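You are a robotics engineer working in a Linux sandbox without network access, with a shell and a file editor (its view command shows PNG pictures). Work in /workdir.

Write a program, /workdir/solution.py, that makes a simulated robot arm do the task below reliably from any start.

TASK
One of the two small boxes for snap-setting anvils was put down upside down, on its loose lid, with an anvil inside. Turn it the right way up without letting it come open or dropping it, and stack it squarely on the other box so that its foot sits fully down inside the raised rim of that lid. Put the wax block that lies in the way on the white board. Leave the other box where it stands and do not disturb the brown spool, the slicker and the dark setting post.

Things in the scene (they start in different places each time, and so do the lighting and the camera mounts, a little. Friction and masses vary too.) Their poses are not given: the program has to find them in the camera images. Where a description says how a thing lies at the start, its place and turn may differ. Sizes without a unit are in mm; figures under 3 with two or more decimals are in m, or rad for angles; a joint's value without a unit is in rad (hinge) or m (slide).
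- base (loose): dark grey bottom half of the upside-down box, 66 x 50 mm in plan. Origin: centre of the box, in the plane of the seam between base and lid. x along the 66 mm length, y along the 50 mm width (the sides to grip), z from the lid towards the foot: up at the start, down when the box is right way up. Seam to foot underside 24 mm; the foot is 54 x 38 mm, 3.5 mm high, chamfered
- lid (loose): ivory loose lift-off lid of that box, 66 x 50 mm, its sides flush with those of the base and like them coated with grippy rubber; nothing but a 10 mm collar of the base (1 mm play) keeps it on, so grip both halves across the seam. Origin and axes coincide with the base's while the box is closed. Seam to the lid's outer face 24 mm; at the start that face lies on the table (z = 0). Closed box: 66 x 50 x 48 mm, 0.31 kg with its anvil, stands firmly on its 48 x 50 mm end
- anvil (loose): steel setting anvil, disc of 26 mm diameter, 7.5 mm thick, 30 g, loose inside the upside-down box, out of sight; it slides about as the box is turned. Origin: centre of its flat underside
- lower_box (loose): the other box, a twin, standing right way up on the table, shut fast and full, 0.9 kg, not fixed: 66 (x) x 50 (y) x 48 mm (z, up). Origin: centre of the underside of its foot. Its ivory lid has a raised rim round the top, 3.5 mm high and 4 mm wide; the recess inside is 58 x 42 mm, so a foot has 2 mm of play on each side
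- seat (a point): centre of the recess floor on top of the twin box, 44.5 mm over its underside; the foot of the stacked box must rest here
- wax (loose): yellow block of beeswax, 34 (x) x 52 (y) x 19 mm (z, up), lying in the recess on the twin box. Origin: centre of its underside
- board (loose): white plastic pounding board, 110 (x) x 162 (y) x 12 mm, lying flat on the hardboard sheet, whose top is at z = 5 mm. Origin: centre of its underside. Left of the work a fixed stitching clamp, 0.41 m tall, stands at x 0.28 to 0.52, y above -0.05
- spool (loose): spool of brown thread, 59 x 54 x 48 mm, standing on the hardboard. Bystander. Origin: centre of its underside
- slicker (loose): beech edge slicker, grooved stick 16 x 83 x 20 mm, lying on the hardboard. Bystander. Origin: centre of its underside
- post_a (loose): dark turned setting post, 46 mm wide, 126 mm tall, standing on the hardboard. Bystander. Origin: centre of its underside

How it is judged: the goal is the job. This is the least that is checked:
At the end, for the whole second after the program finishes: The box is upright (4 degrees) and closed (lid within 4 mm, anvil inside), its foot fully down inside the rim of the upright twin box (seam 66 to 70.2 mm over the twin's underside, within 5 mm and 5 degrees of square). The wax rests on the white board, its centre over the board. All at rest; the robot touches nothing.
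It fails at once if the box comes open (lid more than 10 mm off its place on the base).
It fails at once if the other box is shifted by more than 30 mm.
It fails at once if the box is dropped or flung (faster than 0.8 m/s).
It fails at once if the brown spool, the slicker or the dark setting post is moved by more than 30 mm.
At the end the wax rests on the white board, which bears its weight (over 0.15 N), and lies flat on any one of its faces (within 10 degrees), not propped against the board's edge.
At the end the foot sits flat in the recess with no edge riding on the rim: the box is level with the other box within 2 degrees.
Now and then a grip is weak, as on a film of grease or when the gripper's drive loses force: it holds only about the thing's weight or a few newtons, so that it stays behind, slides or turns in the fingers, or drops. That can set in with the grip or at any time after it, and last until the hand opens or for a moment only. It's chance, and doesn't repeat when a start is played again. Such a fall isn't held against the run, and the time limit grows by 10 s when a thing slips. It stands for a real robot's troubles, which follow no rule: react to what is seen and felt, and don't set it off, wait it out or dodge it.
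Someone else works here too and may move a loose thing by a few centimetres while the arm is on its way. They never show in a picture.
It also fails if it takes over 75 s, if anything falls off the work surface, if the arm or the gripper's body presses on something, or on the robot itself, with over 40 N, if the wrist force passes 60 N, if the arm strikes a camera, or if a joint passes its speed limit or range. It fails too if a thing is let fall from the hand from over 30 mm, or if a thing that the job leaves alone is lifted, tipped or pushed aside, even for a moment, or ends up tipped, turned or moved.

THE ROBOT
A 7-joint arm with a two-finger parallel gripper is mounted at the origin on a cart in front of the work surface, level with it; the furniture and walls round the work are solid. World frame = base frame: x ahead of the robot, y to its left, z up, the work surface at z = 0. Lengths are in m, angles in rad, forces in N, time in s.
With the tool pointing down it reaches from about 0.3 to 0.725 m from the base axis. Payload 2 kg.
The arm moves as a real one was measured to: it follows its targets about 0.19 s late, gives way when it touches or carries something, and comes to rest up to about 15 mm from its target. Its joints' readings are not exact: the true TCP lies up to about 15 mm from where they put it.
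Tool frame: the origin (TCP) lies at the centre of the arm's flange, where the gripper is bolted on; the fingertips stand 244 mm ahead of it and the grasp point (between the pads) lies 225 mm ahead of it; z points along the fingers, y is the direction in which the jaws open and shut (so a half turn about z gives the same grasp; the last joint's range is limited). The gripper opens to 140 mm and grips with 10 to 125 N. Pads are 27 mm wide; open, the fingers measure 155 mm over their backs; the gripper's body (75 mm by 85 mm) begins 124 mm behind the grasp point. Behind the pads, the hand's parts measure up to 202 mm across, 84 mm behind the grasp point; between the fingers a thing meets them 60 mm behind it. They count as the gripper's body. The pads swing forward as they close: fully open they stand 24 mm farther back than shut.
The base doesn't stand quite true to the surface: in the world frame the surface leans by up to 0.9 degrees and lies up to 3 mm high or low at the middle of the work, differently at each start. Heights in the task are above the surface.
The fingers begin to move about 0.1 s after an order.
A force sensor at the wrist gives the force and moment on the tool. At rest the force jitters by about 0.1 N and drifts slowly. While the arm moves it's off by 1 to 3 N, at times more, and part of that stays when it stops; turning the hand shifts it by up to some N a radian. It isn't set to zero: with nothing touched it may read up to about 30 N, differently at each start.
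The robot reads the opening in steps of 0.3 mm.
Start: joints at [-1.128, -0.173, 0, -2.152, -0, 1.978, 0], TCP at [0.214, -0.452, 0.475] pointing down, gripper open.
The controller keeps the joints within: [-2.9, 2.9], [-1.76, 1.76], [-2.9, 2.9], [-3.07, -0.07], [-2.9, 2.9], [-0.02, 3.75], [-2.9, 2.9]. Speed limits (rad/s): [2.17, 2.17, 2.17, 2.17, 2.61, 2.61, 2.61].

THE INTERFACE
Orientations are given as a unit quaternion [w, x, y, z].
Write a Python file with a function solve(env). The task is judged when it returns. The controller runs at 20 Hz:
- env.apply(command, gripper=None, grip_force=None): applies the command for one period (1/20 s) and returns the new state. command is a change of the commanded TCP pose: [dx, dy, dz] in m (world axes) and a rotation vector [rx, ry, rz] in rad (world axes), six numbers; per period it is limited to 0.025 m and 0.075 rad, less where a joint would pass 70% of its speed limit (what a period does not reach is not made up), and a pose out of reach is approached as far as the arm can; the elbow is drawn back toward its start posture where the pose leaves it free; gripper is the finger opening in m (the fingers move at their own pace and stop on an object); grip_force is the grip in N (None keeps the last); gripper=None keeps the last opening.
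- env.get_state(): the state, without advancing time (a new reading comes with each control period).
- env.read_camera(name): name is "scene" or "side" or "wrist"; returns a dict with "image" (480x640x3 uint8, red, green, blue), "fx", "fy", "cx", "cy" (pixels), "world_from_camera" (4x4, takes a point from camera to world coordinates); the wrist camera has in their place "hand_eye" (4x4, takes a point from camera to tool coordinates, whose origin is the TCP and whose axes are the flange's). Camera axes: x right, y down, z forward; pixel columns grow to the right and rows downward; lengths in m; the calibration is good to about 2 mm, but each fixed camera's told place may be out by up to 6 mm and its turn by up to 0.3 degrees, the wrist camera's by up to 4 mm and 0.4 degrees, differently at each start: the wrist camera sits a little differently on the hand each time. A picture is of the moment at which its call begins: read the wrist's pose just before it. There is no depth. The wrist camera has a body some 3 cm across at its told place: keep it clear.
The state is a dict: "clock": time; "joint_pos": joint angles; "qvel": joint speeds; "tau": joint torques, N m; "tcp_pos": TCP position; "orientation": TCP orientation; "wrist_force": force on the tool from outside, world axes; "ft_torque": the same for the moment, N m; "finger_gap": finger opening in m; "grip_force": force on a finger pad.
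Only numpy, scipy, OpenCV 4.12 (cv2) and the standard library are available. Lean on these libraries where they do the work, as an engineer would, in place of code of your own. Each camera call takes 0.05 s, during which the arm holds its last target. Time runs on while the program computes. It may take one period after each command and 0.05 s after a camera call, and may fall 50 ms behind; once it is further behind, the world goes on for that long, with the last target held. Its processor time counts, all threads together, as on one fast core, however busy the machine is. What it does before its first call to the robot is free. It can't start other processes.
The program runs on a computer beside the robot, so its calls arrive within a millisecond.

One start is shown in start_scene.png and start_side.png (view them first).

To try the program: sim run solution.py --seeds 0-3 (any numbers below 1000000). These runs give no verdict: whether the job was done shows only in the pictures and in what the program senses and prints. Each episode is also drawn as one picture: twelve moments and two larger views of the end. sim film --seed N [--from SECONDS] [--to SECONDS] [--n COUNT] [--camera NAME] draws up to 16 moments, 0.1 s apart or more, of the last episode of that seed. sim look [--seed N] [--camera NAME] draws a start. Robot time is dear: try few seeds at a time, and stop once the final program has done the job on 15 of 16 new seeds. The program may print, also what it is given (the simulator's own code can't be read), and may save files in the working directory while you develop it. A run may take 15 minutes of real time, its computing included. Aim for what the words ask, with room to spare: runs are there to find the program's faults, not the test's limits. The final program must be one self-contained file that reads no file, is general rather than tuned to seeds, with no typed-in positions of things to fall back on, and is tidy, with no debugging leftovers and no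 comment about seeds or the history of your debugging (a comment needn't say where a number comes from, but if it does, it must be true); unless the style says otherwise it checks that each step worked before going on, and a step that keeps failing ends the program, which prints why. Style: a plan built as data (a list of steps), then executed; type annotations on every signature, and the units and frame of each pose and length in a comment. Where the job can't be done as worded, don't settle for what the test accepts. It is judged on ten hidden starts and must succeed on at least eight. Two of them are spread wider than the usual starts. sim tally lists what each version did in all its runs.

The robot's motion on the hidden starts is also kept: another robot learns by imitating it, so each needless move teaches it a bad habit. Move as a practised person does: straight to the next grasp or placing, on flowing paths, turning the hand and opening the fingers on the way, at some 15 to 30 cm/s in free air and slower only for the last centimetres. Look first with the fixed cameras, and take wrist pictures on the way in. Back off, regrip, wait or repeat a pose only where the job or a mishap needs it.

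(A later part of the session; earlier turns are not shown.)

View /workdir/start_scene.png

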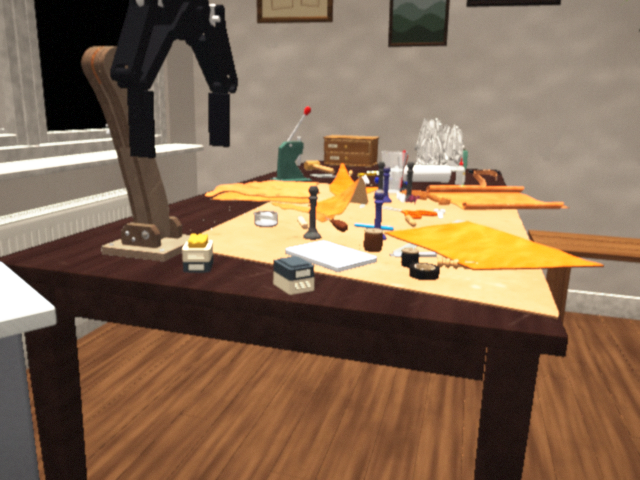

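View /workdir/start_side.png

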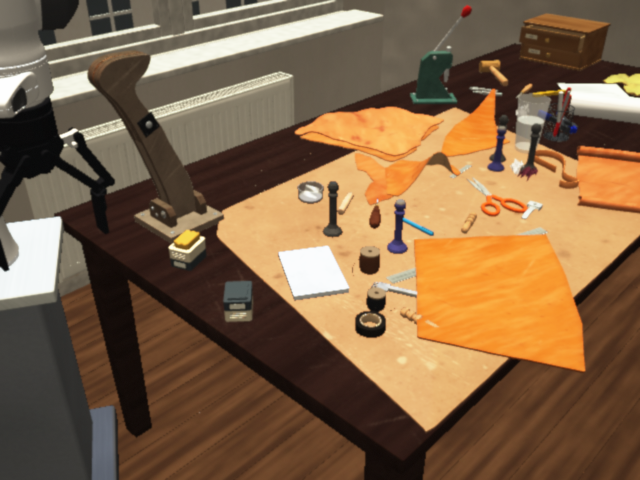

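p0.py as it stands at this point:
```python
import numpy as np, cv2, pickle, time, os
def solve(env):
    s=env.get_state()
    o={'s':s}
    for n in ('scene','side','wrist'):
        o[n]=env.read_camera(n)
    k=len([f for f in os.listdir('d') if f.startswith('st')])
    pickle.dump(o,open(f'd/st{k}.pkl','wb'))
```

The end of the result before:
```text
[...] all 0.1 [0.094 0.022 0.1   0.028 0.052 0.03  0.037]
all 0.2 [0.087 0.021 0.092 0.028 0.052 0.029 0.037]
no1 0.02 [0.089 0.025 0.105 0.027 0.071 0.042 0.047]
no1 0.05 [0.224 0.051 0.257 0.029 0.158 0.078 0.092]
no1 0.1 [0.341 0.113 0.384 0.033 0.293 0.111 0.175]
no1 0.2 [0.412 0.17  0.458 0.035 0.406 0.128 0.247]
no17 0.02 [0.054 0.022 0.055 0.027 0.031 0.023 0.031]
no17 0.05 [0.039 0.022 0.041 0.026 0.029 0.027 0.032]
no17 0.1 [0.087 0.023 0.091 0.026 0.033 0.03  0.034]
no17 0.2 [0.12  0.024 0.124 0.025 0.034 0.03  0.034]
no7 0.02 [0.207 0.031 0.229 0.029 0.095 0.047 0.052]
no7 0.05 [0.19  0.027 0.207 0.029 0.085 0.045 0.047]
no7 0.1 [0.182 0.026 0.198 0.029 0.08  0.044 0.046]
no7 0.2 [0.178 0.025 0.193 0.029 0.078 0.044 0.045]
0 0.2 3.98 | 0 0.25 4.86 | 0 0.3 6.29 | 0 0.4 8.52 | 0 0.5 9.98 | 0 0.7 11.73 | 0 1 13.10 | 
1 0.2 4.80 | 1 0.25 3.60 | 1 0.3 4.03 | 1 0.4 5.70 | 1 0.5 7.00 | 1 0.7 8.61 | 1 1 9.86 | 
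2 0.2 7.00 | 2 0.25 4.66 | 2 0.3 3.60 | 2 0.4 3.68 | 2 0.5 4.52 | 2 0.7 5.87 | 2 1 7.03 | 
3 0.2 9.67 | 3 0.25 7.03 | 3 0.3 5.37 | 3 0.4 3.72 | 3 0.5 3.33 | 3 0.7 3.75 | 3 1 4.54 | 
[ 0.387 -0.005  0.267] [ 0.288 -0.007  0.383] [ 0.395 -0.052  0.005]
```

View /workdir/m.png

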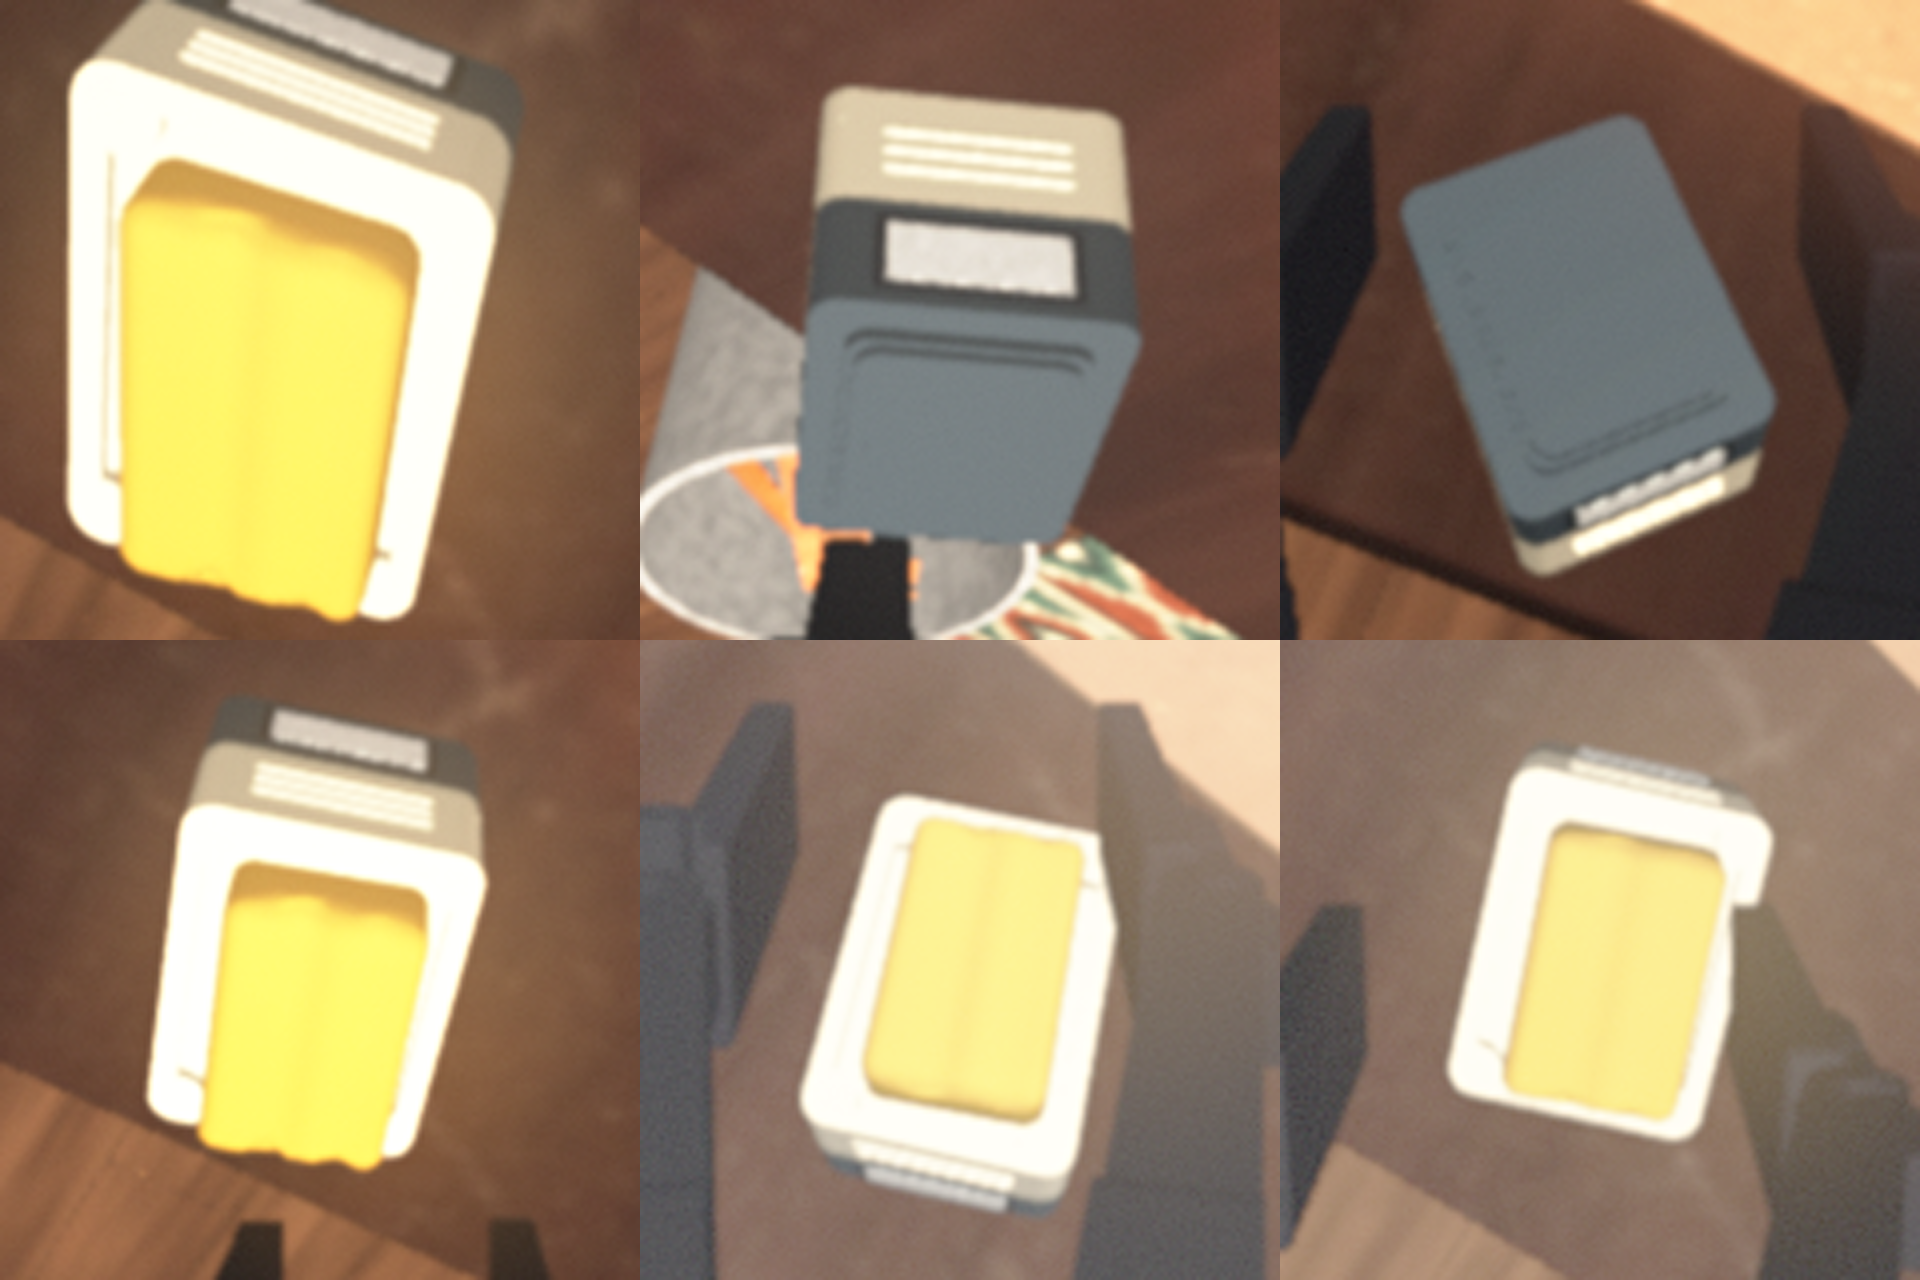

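```bash
cd /workdir; mkdir -p src; cat > src/a_head.py <<'E'
"""Turn the upside-down anvil box over and stack it on its twin, after clearing the wax away.

The box is turned in two quarter turns about the jaws' axis and is stood on its end in between.
Both grips are slanted and span the seam, so that the lid is always held.

Units: m, rad, s, N. A Pose is a 4x4 matrix, in the world (robot base) frame unless said otherwise.
A Hand is [x, y, z, azimuth, tilt, roll]: the grasp point in the world frame, then the Z-Y-X
Euler angles of the tool from pointing straight down. A positive tilt leans the flange towards
the azimuth and brings the wrist camera to the upper side of the hand.
"""
from __future__ import annotations

from collections import deque
from dataclasses import dataclass, field
from itertools import product
from typing import Any, Callable, Sequence

import cv2
import numpy as np
from scipy.spatial.transform import Rotation

Array = np.ndarray
Pose = np.ndarray
Hand = np.ndarray
Block = tuple[Pose, Array]  # a cuboid: the pose of its centre, its half sizes in m

cv2.setNumThreads(1)
DEG = np.pi / 180
UP = np.array([0.0, 0.0, 1.0])
DOWN = np.diag([1.0, -1.0, -1.0])  # a half turn about x: z points down

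# ---------------------------------------------------------------- geometry

GRASP_REACH = 0.225  # m, flange to grasp point along tool z
TIP_REACH = 0.244    # m, flange to the shut fingertips along tool z
PAD = np.array([0.027, 0.0075, 0.065])  # m, a finger's width, thickness, length (tool x, y, z)


def make_pose(position: Array | Sequence[float], rotation: Array = np.eye(3)) -> Pose:
    pose = np.eye(4)
    pose[:3, :3], pose[:3, 3] = rotation, position
    return pose


def carry(pose: Pose, points: Array) -> Array:
    """Points (..., 3) taken from the pose's own frame to the frame that the pose is given in."""
    return points @ pose[:3, :3].T + pose[:3, 3]


def about(axis: str, angle: float) -> Array:
    return Rotation.from_euler(axis, angle).as_matrix()


def turn_between(start: Array, end: Array) -> Array:
    """Rotation vector (rad, outer frame) from one orientation or pose to another."""
    return Rotation.from_matrix(end[:3, :3] @ start[:3, :3].T).as_rotvec()


def wrap(angle: Array | float, period: float = 2 * np.pi) -> Array | float:
    return (angle + period / 2) % period - period / 2


def heading(vector: Array) -> float:
    return float(np.arctan2(vector[1], vector[0]))


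def tool_pose(hand: Hand) -> Pose:
    """Flange pose(s) for one Hand or an array of them."""
    rotation = Rotation.from_euler("ZYX", hand[..., 3:]).as_matrix() @ DOWN
    pose = np.zeros(hand.shape[:-1] + (4, 4))
    pose[..., :3, :3], pose[..., 3, 3] = rotation, 1.0
    pose[..., :3, 3] = hand[..., :3] - GRASP_REACH * rotation[..., 2]
    return pose


def hand_of(tool: Pose, azimuth: float) -> Hand:
    """The Hand of a flange pose, its azimuth within half a turn of the given one."""
    angles = Rotation.from_matrix(tool[:3, :3] @ DOWN).as_euler("ZYX")
    angles[0] = azimuth + wrap(angles[0] - azimuth)
    return np.r_[tool[:3, 3] + GRASP_REACH * tool[:3, 2], angles]


def levelled(rotation: Array) -> Array:
    """The nearest orientation that has one of its axes exactly vertical."""
    axis = rotation[:, np.argmax(np.abs(rotation[2]))]
    return Rotation.align_vectors(UP * np.sign(axis[2]), axis)[0].as_matrix() @ rotation


def tip_reach(gap: float) -> float:
    """Flange to fingertips (m, tool z): the pads swing back on 0.1 m links as they open."""
    return TIP_REACH - 0.1 + np.sqrt(0.1 ** 2 - (gap / 2 - 0.005) ** 2)


def gripper_blocks(gap: float) -> list[Block]:
    """The gripper at an opening, in the tool frame: palm, then a finger and its links per side."""
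    tip = tip_reach(gap)
    blocks = [(make_pose([0, 0, 0.055]), np.array([0.038, 0.064, 0.055]))]
    for side in (-1, 1):
        blocks.append((make_pose([0, side * (gap + PAD[1]) / 2, tip - PAD[2] / 2]), PAD / 2))
        root = np.array([0, side * 0.032, 0.07])
        knuckle = np.array([0, side * (gap / 2 + 0.015), tip - 0.06])
        link = knuckle - root
        blocks.append((make_pose((root + knuckle) / 2, about("x", -np.arctan2(link[1], link[2]))),
                       np.array([0.019, 0.020, np.linalg.norm(link) / 2])))
    return blocks


def moved(pose: Pose, blocks: Sequence[Block]) -> list[Block]:
    return [(pose @ centre, half) for centre, half in blocks]


def hidden(points: Array, eye: Array, blocks: Sequence[Block]) -> Array:
    """Which points (n, 3) have a block between them and the eye (all in one frame)."""
    result = np.zeros(len(points), bool)
    for centre, half in blocks:
        start = (eye - centre[:3, 3]) @ centre[:3, :3]
        ray = (points - eye) @ centre[:3, :3] + 1e-12
        near, far = (-half - start) / ray, (half - start) / ray
        enter, leave = np.minimum(near, far).max(1), np.maximum(near, far).min(1)
        result |= (enter < leave) & (enter < 0.99) & (leave > 0)
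    return result


E
cat > src/b_vision.py <<'E'
# ---------------------------------------------------------------- shapes

GREY, IVORY, YELLOW, WHITE = range(4)


@dataclass
class Shape:
    """A prism with rounded corners, standing along its own z; all lengths in m, its own frame."""
    length: float                # along x
    width: float                 # along y
    radius: float                # of the corners
    levels: tuple[float, ...]    # z of the two end faces and of any seam between them, rising
    colours: tuple[int, ...]     # of the layers between the levels
    bumps: tuple[Block, ...] = ()  # parts that stand out and may hide an edge

    def __post_init__(self) -> None:
        self.half = np.array([self.length / 2, self.width / 2, (self.levels[-1] - self.levels[0]) / 2])
        self.block = (make_pose([0, 0, (self.levels[-1] + self.levels[0]) / 2]), self.half)
        self.ring, self.ring_normals = self._ring(18)
        ring, normals = self._ring(4)
        skin = []  # position, outward normal and colour of points all over the surface
        for low, high, colour in zip(self.levels, self.levels[1:], self.colours):
            for share in (0.15, 0.85):
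                skin += [(*(p + UP * (low + share * (high - low))), *n, colour) for p, n in zip(ring, normals)]
        for end, sign in ((0, -1), (-1, 1)):
            for scale in (0.93, 0.55):
                skin += [(*(scale * p + UP * self.levels[end]), *(sign * UP), self.colours[end]) for p in ring]
        self.skin = np.array(skin)

    def _ring(self, count: int) -> tuple[Array, Array]:
        """Points along the four straight sides at z = 0, and their outward normals."""
        points, normals = [], []
        for axis, sign in product((0, 1), (-1, 1)):
            for share in np.linspace(-1, 1, count):
                normal, along = sign * np.eye(3)[axis], np.eye(3)[1 - axis]
                points.append(normal * self.half[axis] + along * share * (self.half[1 - axis] - self.radius - 0.001))
                normals.append(normal)
        return np.array(points), np.array(normals)

    def edges(self, eye: Array) -> tuple[Array, Array, Array]:
        """Edge points that face the eye, their directions, and the way to the darker side at a seam."""
        points, tangents, darker = [], [], []
        front = np.einsum("ij,ij->i", eye - self.ring, self.ring_normals) / np.linalg.norm(eye)
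        for index, level in enumerate(self.levels):
            if index in (0, len(self.levels) - 1):
                face = (eye[2] - level) * (1 if index else -1) / np.linalg.norm(eye)
                seen = (np.maximum(front, face) > 0.15) | (front * face < 0)
                way = np.zeros(3)
            else:
                seen, way = front > 0.15, UP
            points.append(self.ring[seen] + UP * level)
            tangents.append(np.cross(UP, self.ring_normals[seen]))
            darker.append(np.tile(way, (seen.sum(), 1)))
        heights = np.linspace(self.levels[0] + 0.002, self.levels[-1] - 0.002, int(self.half[2] / 0.0012))
        for signs in product((-1, 1), repeat=2):
            centre = signs * (self.half[:2] - self.radius)
            sight = eye[:2] - centre
            spread = np.arccos(min(1.0, self.radius / np.linalg.norm(sight)))
            for angle in (heading(sight) - spread, heading(sight) + spread):
                normal = np.array([np.cos(angle), np.sin(angle)])
                if (normal * signs > 0).all():
                    points.append(np.c_[np.tile(centre + self.radius * normal, (len(heights), 1)), heights])
                    tangents.append(np.tile(UP, (len(heights), 1)))
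                    darker.append(np.zeros((len(heights), 3)))
        return np.vstack(points), np.vstack(tangents), np.vstack(darker)


# A box's origin is in its seam, z towards the foot; wax and board have theirs at their centres.
BOX = Shape(0.066, 0.050, 0.0045, (-0.024, 0.0, 0.0205), (IVORY, GREY),
            ((make_pose([0, 0, 0.022]), np.array([0.027, 0.019, 0.002])),))
WAX = Shape(0.052, 0.034, 0.004, (-0.0095, 0.0095), (YELLOW,))
BOARD = Shape(0.162, 0.110, 0.002, (-0.006, 0.006), (WHITE,))
BOX_HALF = np.array([0.033, 0.025, 0.024])  # m, closed box with its foot
SEAT = 0.0205        # m, the twin's seam to the floor of its recess
BOARD_TOP = 0.017    # m over the work surface

# ---------------------------------------------------------------- seeing

GAMMA = 2.2


def colour_maps(image: Array) -> Array:
    """How much each pixel looks like each of the four colours: (rows, columns, 4), 0 to 1."""
    red, green, blue = cv2.split(image.astype(np.float32) + 4)

    def ramp(value: Array, zero: float, one: float) -> Array:
        return np.clip((value - zero) / (one - zero), 0, 1)

    not_red, blueness = green / red, blue / green
    return cv2.merge([
        ramp(not_red, 0.74, 0.86) * ramp(blueness, 0.84, 0.94) * ramp(green, 190, 160) * ramp(green, 22, 34),
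        ramp(not_red, 0.82, 0.91) * ramp(blueness, 0.66, 0.77) * ramp(green, 60, 90),
        ramp(not_red, 0.68, 0.78) * ramp(blueness, 0.66, 0.54) * ramp(green, 60, 90),
        ramp(not_red, 0.86, 0.94) * ramp(blueness, 0.86, 0.94) * ramp(green, 130, 170)])


@dataclass
class View:
    image: Array                 # red, green, blue
    lens: Array                  # fx, fy, cx, cy in pixels
    pose: Pose                   # of the camera
    tool: Pose                   # of the flange at that moment
    blocks: list[Block]          # what of the robot may hide things, world frame

    def __post_init__(self) -> None:
        self.eye = self.pose[:3, 3]
        self.maps = colour_maps(cv2.pyrDown(self.image))

    def project(self, points: Array) -> Array:
        """World points (..., 3) as pixels (..., 2)."""
        local = (points - self.eye) @ self.pose[:3, :3]
        return local[..., :2] / np.maximum(local[..., 2:], 0.01) * self.lens[:2] + self.lens[2:]

    def shows(self, points: Array, blocks: Sequence[Block] = ()) -> Array:
        """Which world points (n, 3) are inside the picture and behind neither robot nor blocks."""
        pixels = self.project(points)
        inside = ((pixels > 6) & (pixels < np.array(self.image.shape[1::-1]) - 7)).all(1)
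        return inside & ~hidden(points, self.eye, [*self.blocks, *blocks])

    def likeness(self, points: Array, colours: Array) -> Array:
        """How well world points (..., n, 3) show their colours (n)."""
        column, row = np.moveaxis(np.rint(self.project(points) / 2).astype(int), -1, 0)
        return self.maps[row.clip(0, self.maps.shape[0] - 1), column.clip(0, self.maps.shape[1] - 1), colours]

    def find_edges(self, pixels: Array, normals: Array, polarity: Array, reach: float) -> tuple[Array, Array]:
        """Offset (pixels) of the edge along each normal, and whether there is one within reach."""
        steps = np.arange(-reach - 3, reach + 3.1, 0.5)
        grid = (pixels[:, None] + steps[:, None] * normals[:, None]).astype(np.float32)
        profile = cv2.remap(self.image, grid, None, cv2.INTER_LINEAR, borderMode=cv2.BORDER_REPLICATE).astype(np.float32)
        change = profile[:, 8:-4] - profile[:, 4:-8]
        strength = np.linalg.norm(change, axis=2) * (change.sum(2) * polarity[:, None] <= 0)
        peaks = strength * (strength >= cv2.dilate(strength, np.ones((1, 5), np.uint8)))
        best = np.argmax(np.sqrt(peaks) * np.exp(-0.7 * (steps[6:-6] / reach) ** 2), axis=1)
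        rows = np.arange(len(pixels))
        light = profile[rows[:, None], best[:, None] + np.arange(1, 12)] ** GAMMA
        jump = light[:, -1] - light[:, 0]
        share = np.einsum("ijk,ik->ij", light - light[:, :1], jump) / ((jump ** 2).sum(1, keepdims=True) + 1)
        offset = steps[best + 6] + 2.5 - np.trapezoid(share.clip(0, 1), dx=0.5, axis=1)
        return offset, peaks[rows, best] > 12


@dataclass
class Sighting:
    pose: Pose
    support: float   # share of the edges in view that the picture bears out
    coverage: float  # share of the edges that are in view
    colour: float    # mean likeness of the surface in view to the shape's colours


def skin_in_view(shape: Shape, pose: Pose, view: View, blocks: Sequence[Block]) -> tuple[Array, Array]:
    """World points of the shape's surface that the view shows, and their colours."""
    points = carry(pose, shape.skin[:, :3])
    sight = view.eye - points
    facing = np.einsum("ij,ij->i", shape.skin[:, 3:6] @ pose[:3, :3].T, sight) > 0.2 * np.linalg.norm(sight, axis=1)
    seen = facing & view.shows(points, blocks)
    return points[seen], shape.skin[seen, 6].astype(int)


def sweep(shape: Shape, poses: Sequence[Pose], views: Sequence[View], span: float, step: float,
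          blocks: Sequence[Block] = ()) -> tuple[Pose, float]:
    """Slide each pose over a level grid (m, +-span) and return the best by colour, with its score."""
    line = np.arange(-round(span / step), round(span / step) + 1) * step
    shifts = np.array([(x, y, 0.0) for x in line for y in line])
    best, best_score = poses[0], 0.0
    for pose in poses:
        scores = -0.02 * np.linalg.norm(shifts, axis=1) / span
        for view in views:
            points, colours = skin_in_view(shape, pose, view, blocks)
            if len(points) > 8:
                scores = scores + view.likeness(points + shifts[:, None], colours).mean(1) / len(views)
        if scores.max() > best_score:
            best, best_score = make_pose(shifts[scores.argmax()]) @ pose, float(scores.max())
    return best, best_score


def fit_edges(edges: Callable[[Array], tuple[Array, Array, Array]], start: Pose, views: Sequence[View],
              prior: Pose, spread: Array, blocks: Callable[[Pose], Sequence[Block]],
              reaches: Sequence[float]) -> tuple[Pose, float, float]:
    """Fit a pose to the pictures' edges; returns it with the support and coverage of a Sighting.

    The prior holds the pose within `spread` (3 m, 3 rad, along and about the prior's own axes).
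    """
    pose, support, coverage = start, 0.0, 0.0
    axes = np.kron(np.eye(2), prior[:3, :3])
    stiffness = axes @ np.diag(spread ** -2.0) @ axes.T
    for reach in reaches:
        slopes, offsets, in_view, total = [], [], 0, 0
        for view in views:
            points, tangents, darker = edges(carry(np.linalg.inv(pose), view.eye))
            points = carry(pose, points)
            seen = view.shows(points, blocks(pose))
            in_view, total = in_view + seen.sum(), total + len(seen)
            if not seen.any():
                continue
            points, pixels = points[seen], view.project(points[seen])
            flow = np.stack([view.project(points + 1e-5 * axis) - pixels for axis in np.eye(3)], 1) / 1e-5
            normals = np.einsum("ij,ijk->ik", tangents[seen] @ pose[:3, :3].T, flow)[:, ::-1] * (1, -1)
            normals /= np.linalg.norm(normals, axis=1, keepdims=True) + 1e-9
            slope = np.einsum("ijk,ik->ij", flow, normals)
            polarity = np.sign(np.einsum("ij,ij->i", darker[seen] @ pose[:3, :3].T, slope))
            offset, found = view.find_edges(pixels, normals, polarity, reach)
            slopes.append(np.c_[slope, np.cross(points - pose[:3, 3], slope)][found])
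            offsets.append(offset[found])
        if in_view < 20:
            return pose, 0.0, 0.0
        slope, offset = np.vstack(slopes), np.concatenate(offsets)
        pull = stiffness @ np.r_[prior[:3, 3] - pose[:3, 3], turn_between(pose, prior)]
        step = np.zeros(6)
        for scale in reach * np.array([0.6, 0.4, 0.25, 0.2, 0.2]):
            weight = 0.5 / (1 + ((offset - slope @ step) / scale) ** 2) ** 2
            step = np.linalg.solve(slope.T * weight @ slope + stiffness, slope.T @ (weight * offset) + pull)
        pose = make_pose(pose[:3, 3] + step[:3], Rotation.from_rotvec(step[3:]).as_matrix() @ pose[:3, :3])
        support, coverage = (np.abs(offset - slope @ step) < 1.0).sum() / in_view, in_view / total
    return pose, float(support), float(coverage)


def sight(shape: Shape, start: Pose, views: Sequence[View], prior: Pose, spread: Array,
          blocks: Sequence[Block] = (), reaches: Sequence[float] = (7, 5, 3, 2.5)) -> Sighting:
    """Refine a shape's pose from a start a few pixels off, and say how well it then matches."""
    pose, support, coverage = fit_edges(shape.edges, start, views, prior, spread,
                                        lambda now: [*blocks, *moved(now, shape.bumps)], reaches)
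    likeness = np.concatenate([view.likeness(*skin_in_view(shape, pose, view, blocks)) for view in views])
    return Sighting(pose, support, coverage, float(likeness.mean()) if len(likeness) else 0.0)


def resting_spread(pose: Pose, height: float, lean: float) -> Array:
    """Prior for a thing at rest, in its own axes: free but for its height (m) and lean (rad)."""
    vertical = np.abs(pose[2, :3]) > 0.7
    return np.r_[np.where(vertical, height, 0.05), np.where(vertical, 0.5, lean)]


def turned(pose: Pose, angles: Sequence[float] | Array) -> list[Pose]:
    """The pose turned on the spot about the vertical by each angle."""
    return [make_pose(pose[:3, 3], about("z", angle) @ pose[:3, :3]) for angle in angles]


def colour_patches(view: View, colour: int, height: float) -> list[Array]:
    """Centres (world, at the given height) of the patches of a colour within the arm's reach."""
    mask = (view.maps[..., colour] > 0.6).astype(np.uint8)
    _, _, stats, centres = cv2.connectedComponentsWithStats(mask, connectivity=4)
    found = []
    for index in 1 + np.argsort(-stats[1:, cv2.CC_STAT_AREA]):
        ray = view.pose[:3, :3] @ np.r_[(2 * centres[index] - view.lens[2:]) / view.lens[:2], 1]
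        point = view.eye + ray * (height - view.eye[2]) / ray[2]
        if stats[index, cv2.CC_STAT_AREA] >= 12 and ray[2] < 0 and point[0] > 0.3 and np.hypot(*point[:2]) < 0.85:
            found.append(point)
    return found


def search(shape: Shape, views: Sequence[View], guesses: Sequence[Pose], period: float,
           blocks: Callable[[Pose], Sequence[Block]] = lambda pose: ()) -> Sighting:
    """The best match of a resting shape near any of the guesses, at any turn (rad) within the period."""
    angles = np.arange(0, period, 15 * DEG)
    rough = [sweep(shape, turned(guess, angles), views, 0.021, 0.007, blocks(guess)) for guess in guesses]
    results = [Sighting(np.eye(4), 0.0, 0.0, 0.0)]
    for pose, _ in sorted(rough, key=lambda entry: -entry[1])[:2]:
        pose, _ = sweep(shape, turned(pose, np.arange(-15, 16, 7.5) * DEG), views[:1], 0.012, 0.003, blocks(pose))
        results.append(sight(shape, pose, views[:1], pose, resting_spread(pose, 0.002, 0.01), blocks(pose), (4, 3, 2)))
    return max(results, key=lambda result: result.support * result.colour)


def find_posts(views: Sequence[View]) -> Array:
    """Places (n, 2; world x, y) where all views show a dark upright against a lighter ground."""
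    spots = np.array(list(product(np.arange(0.4, 0.9, 0.006), np.arange(-0.6, 0.2, 0.006), [0.0])))
    columns = spots[:, None] + np.linspace(0.045, 0.11, 5)[:, None] * UP
    score = np.ones(len(spots))
    for view in views:
        light = np.log(view.image.max(2) + np.float32(10))
        width = int(0.05 * view.lens[0] / np.linalg.norm(view.eye - spots.mean(0))) | 1
        thin = cv2.morphologyEx(light, cv2.MORPH_BLACKHAT, np.ones((1, width), np.uint8))
        samples = cv2.remap(thin, view.project(columns).astype(np.float32), None, cv2.INTER_LINEAR)
        score = np.minimum(score, np.sort(samples, axis=1)[:, 1])
    return spots[score > 0.3, :2]


def finger_edges(gap: float) -> tuple[Array, Array, Array]:
    """The outline of the pads that the wrist camera sees, as Shape.edges gives it, tool frame."""
    tip, rows = tip_reach(gap), []
    for side, share in product((-1, 1), np.linspace(0.1, 0.9, 14)):
        inner, back = side * gap / 2, tip - 0.04 * share
        rows += [(PAD[0] / 2, inner, back, 0, 0, 1, -1, side, 0),
                 (PAD[0] * (share - 0.5), inner, tip, 1, 0, 0, 0, 0, -1),
                 (-PAD[0] / 2, inner + side * PAD[1] * share, tip, 0, 1, 0, 0, 0, -1),
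                 (-PAD[0] / 2, inner + side * PAD[1], back, 0, 0, 1, 0, -side, 0)]
    return tuple(np.split(np.array(rows), 3, axis=1))


E
cat > t1.py <<'E'
import pickle,time,sys
exec(open('src/a_head.py').read()+open('src/b_vision.py').read())
np.set_printoptions(precision=2,suppress=True,linewidth=170)
def mkview(c,s,he=None):
    tool=make_pose(s['tcp_pos'],Rotation.from_quat(s['orientation'],scalar_first=True).as_matrix())
    pose=c['world_from_camera'] if 'world_from_camera' in c else tool@(c['hand_eye'] if he is None else he)
    return View(c['image'],np.array([c[k] for k in('fx','fy','cx','cy')]),pose,tool,moved(tool,gripper_blocks(s['finger_gap'])))
def draw(view,items,k=3,size=200,centre=None):
    im=cv2.resize(view.image[...,::-1],None,fx=k,fy=k,interpolation=cv2.INTER_CUBIC)
    for shape,pose,bl in items:
        ed=shape.edges if hasattr(shape,'edges') else shape
        p=carry(pose,ed(carry(np.linalg.inv(pose),view.eye))[0]);ok=view.shows(p,bl)
        for q,o in zip(view.project(p),ok): cv2.circle(im,tuple(int(v) for v in np.rint((q+.5)*k-.5)),1,(0,255,0) if o else (0,0,255),-1)
    c=view.project(items[0][1][:3,3]) if centre is None else np.array(centre)
    return cv2.getRectSubPix(im,(size*k,size*k),tuple(map(float,c*k)))
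def grid(S,n,f='m.png'):
    S=list(S)+[S[0]*0]*(-len(S)%n);cv2.imwrite(f,np.vstack([np.hstack(S[i:i+n]) for i in range(0,len(S),n)]))
def waxon(p): return [(p@make_pose([0,0,-.03]),WAX.half+[.003,.003,.001])]
if __name__=='__main__':
  S=[]
  for k in range(8):
    o=pickle.load(open(f'd/st{k}.pkl','rb'));t=time.process_time()
    V=[mkview(o[n],o['s']) for n in('side','scene')]
    tw=search(BOX,V,[make_pose([*p[:2],.024],DOWN) for p in colour_patches(V[0],YELLOW,.058)[:4]],np.pi,waxon)
    bx=search(BOX,V,[make_pose([*p[:2],.024]) for p in colour_patches(V[0],GREY,.042)[:5]],np.pi,lambda p:moved(tw.pose,[BOX.block])+waxon(tw.pose))
    bd=search(BOARD,V,[make_pose([*p[:2],.011]) for p in colour_patches(V[0],WHITE,.017)[:2]],np.pi)
    t1=time.process_time();po=find_posts(V)
    print(k,'%.2f %.2f'%(t1-t,time.process_time()-t1),[len(colour_patches(V[0],c,.04)) for c in(YELLOW,GREY,WHITE)])
    for r in(tw,bx,bd): print('   ',r.pose[:3,3]*1e3,'%.0f'%(heading(r.pose[:3,0])/DEG),'%.2f %.2f %.2f'%(r.support,r.coverage,r.colour))
    print('  posts',np.unique(po.round(2),axis=0).tolist())
    for v in V: S.append(draw(v,[(BOX,tw.pose,waxon(tw.pose)),(BOX,bx.pose,[]),(BOARD,bd.pose,[])],2,240,v.project(np.array([.55,-.28,.03]))))
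  grid(S,4)
E
python3 t1.py
```

View /workdir/m.png

```text
0 0.18 0.03 [1, 6, 2]
    [ 549.59 -446.44   24.08] 79 0.86 0.89 0.79
    [ 448.24 -269.04   23.79] 50 0.84 1.00 0.91
    [647.82   9.2   11.32] 125 0.97 1.00 0.82
  posts [[0.74, -0.17], [0.74, -0.16], [0.74, -0.15], [0.75, -0.16], [0.75, -0.15], [0.75, -0.14], [0.76, -0.14], [0.76, -0.13], [0.77, -0.13], [0.83, -0.25], [0.84, -0.24], [0.84, -0.23], [0.85, -0.23], [0.85, -0.22], [0.86, -0.23], [0.86, -0.22], [0.86, -0.21], [0.87, -0.2]]
1 0.10 0.03 [1, 4, 2]
    [ 475.98 -243.59   24.03] 49 0.64 0.84 0.70
    [ 534.35 -437.05   23.8 ] 73 0.77 1.00 0.92
    [612.84 -63.39  11.06] 118 0.52 1.00 0.76
  posts [[0.74, -0.18], [0.74, -0.17], [0.74, -0.16], [0.75, -0.17], [0.75, -0.16], [0.75, -0.15], [0.75, -0.14], [0.76, -0.16], [0.76, -0.15], [0.76, -0.14], [0.77, -0.14], [0.77, -0.13], [0.85, -0.23], [0.86, -0.22], [0.86, -0.21], [0.86, -0.2], [0.87, -0.21], [0.87, -0.2], [0.87, -0.19], [0.88, -0.2], [0.88, -0.19], [0.89, -0.19]]
2 0.09 0.03 [1, 3, 4]
    [ 543.1  -418.05   23.82] 43 0.79 0.83 0.92
    [ 498.81 -334.48   24.  ] 20 0.79 0.93 0.93
    [ 637.01 -150.08   11.29] 86 0.96 1.00 0.92
  posts [[0.77, -0.13], [0.77, -0.12], [0.77, -0.11], [0.78, -0.12], [0.78, -0.11], [0.78, -0.1], [0.79, -0.11], [0.79, -0.1], [0.8, -0.1], [0.8, -0.09], [0.84, -0.23], [0.85, -0.22], [0.86, -0.22], [0.86, -0.21], [0.86, -0.2], [0.87, -0.2], [0.87, -0.19], [0.88, -0.18]]
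3 0.10 0.03 [1, 5, 3]
    [ 440.38 -237.59   23.94] 39 0.67 0.83 0.76
    [ 523.36 -444.33   23.67] 61 0.81 1.00 0.93
    [ 683.41 -131.84   10.86] 126 0.95 1.00 0.75
  posts [[0.85, -0.22], [0.86, -0.22], [0.86, -0.21], [0.86, -0.2], [0.87, -0.2], [0.87, -0.19], [0.88, -0.19], [0.88, -0.18], [0.89, -0.18]]
4 0.09 0.03 [1, 3, 2]
    [ 503.53 -373.22   23.95] 121 0.64 0.82 0.64
    [ 492.15 -267.73   24.  ] 30 0.67 0.81 0.85
    [604.89 -44.29  11.08] 88 0.89 1.00 0.88
  posts [[0.76, -0.13], [0.76, -0.12], [0.77, -0.12], [0.77, -0.11], [0.77, -0.1], [0.78, -0.11], [0.78, -0.1], [0.78, -0.09], [0.78, -0.08], [0.79, -0.08], [0.84, -0.23], [0.85, -0.22], [0.86, -0.22], [0.86, -0.21], [0.86, -0.2], [0.87, -0.2], [0.87, -0.19], [0.88, -0.19]]
5 0.10 0.03 [1, 6, 2]
    [ 489.78 -225.47   24.03] 176 0.37 0.88 0.76
    [ 519.64 -435.83   23.79] 51 0.83 1.00 0.84
    [ 668.76 -103.72   11.27] 91 0.76 1.00 0.88
  posts [[0.76, -0.11], [0.76, -0.1], [0.77, -0.1], [0.77, -0.09], [0.77, -0.08], [0.78, -0.09], [0.78, -0.08], [0.78, -0.07], [0.79, -0.06], [0.84, -0.23], [0.84, -0.22], [0.85, -0.22], [0.85, -0.21], [0.86, -0.22], [0.86, -0.21], [0.86, -0.2], [0.87, -0.2], [0.87, -0.19]]
6 0.09 0.03 [1, 4, 2]
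    [ 536.5  -407.31   23.93] 40 0.74 0.82 0.88
    [ 428.48 -160.35   23.94] 55 0.82 1.00 0.94
    [ 728.01 -107.13   11.16] 112 0.53 1.00 0.73
  posts [[0.81, -0.19], [0.82, -0.19], [0.85, -0.22], [0.86, -0.22], [0.86, -0.21], [0.86, -0.2], [0.87, -0.2], [0.87, -0.19], [0.88, -0.19], [0.88, -0.18], [0.89, -0.19], [0.89, -0.18], [0.89, -0.17], [0.9, -0.17], [0.9, -0.13]]
7 0.07 0.03 [1, 2, 3]
    [ 471.81 -224.07   23.97] 78 0.30 0.89 0.86
    [ 478.83 -322.48   23.9 ] 59 0.81 1.00 0.91
    [ 635.41 -141.54   11.23] 77 0.82 1.00 0.90
  posts [[0.77, -0.2], [0.77, -0.19], [0.77, -0.18], [0.78, -0.19], [0.78, -0.18], [0.78, -0.17], [0.79, -0.17], [0.79, -0.16], [0.8, -0.16], [0.84, -0.23], [0.84, -0.22], [0.85, -0.23], [0.85, -0.22], [0.86, -0.22], [0.86, -0.21], [0.86, -0.2]]
```

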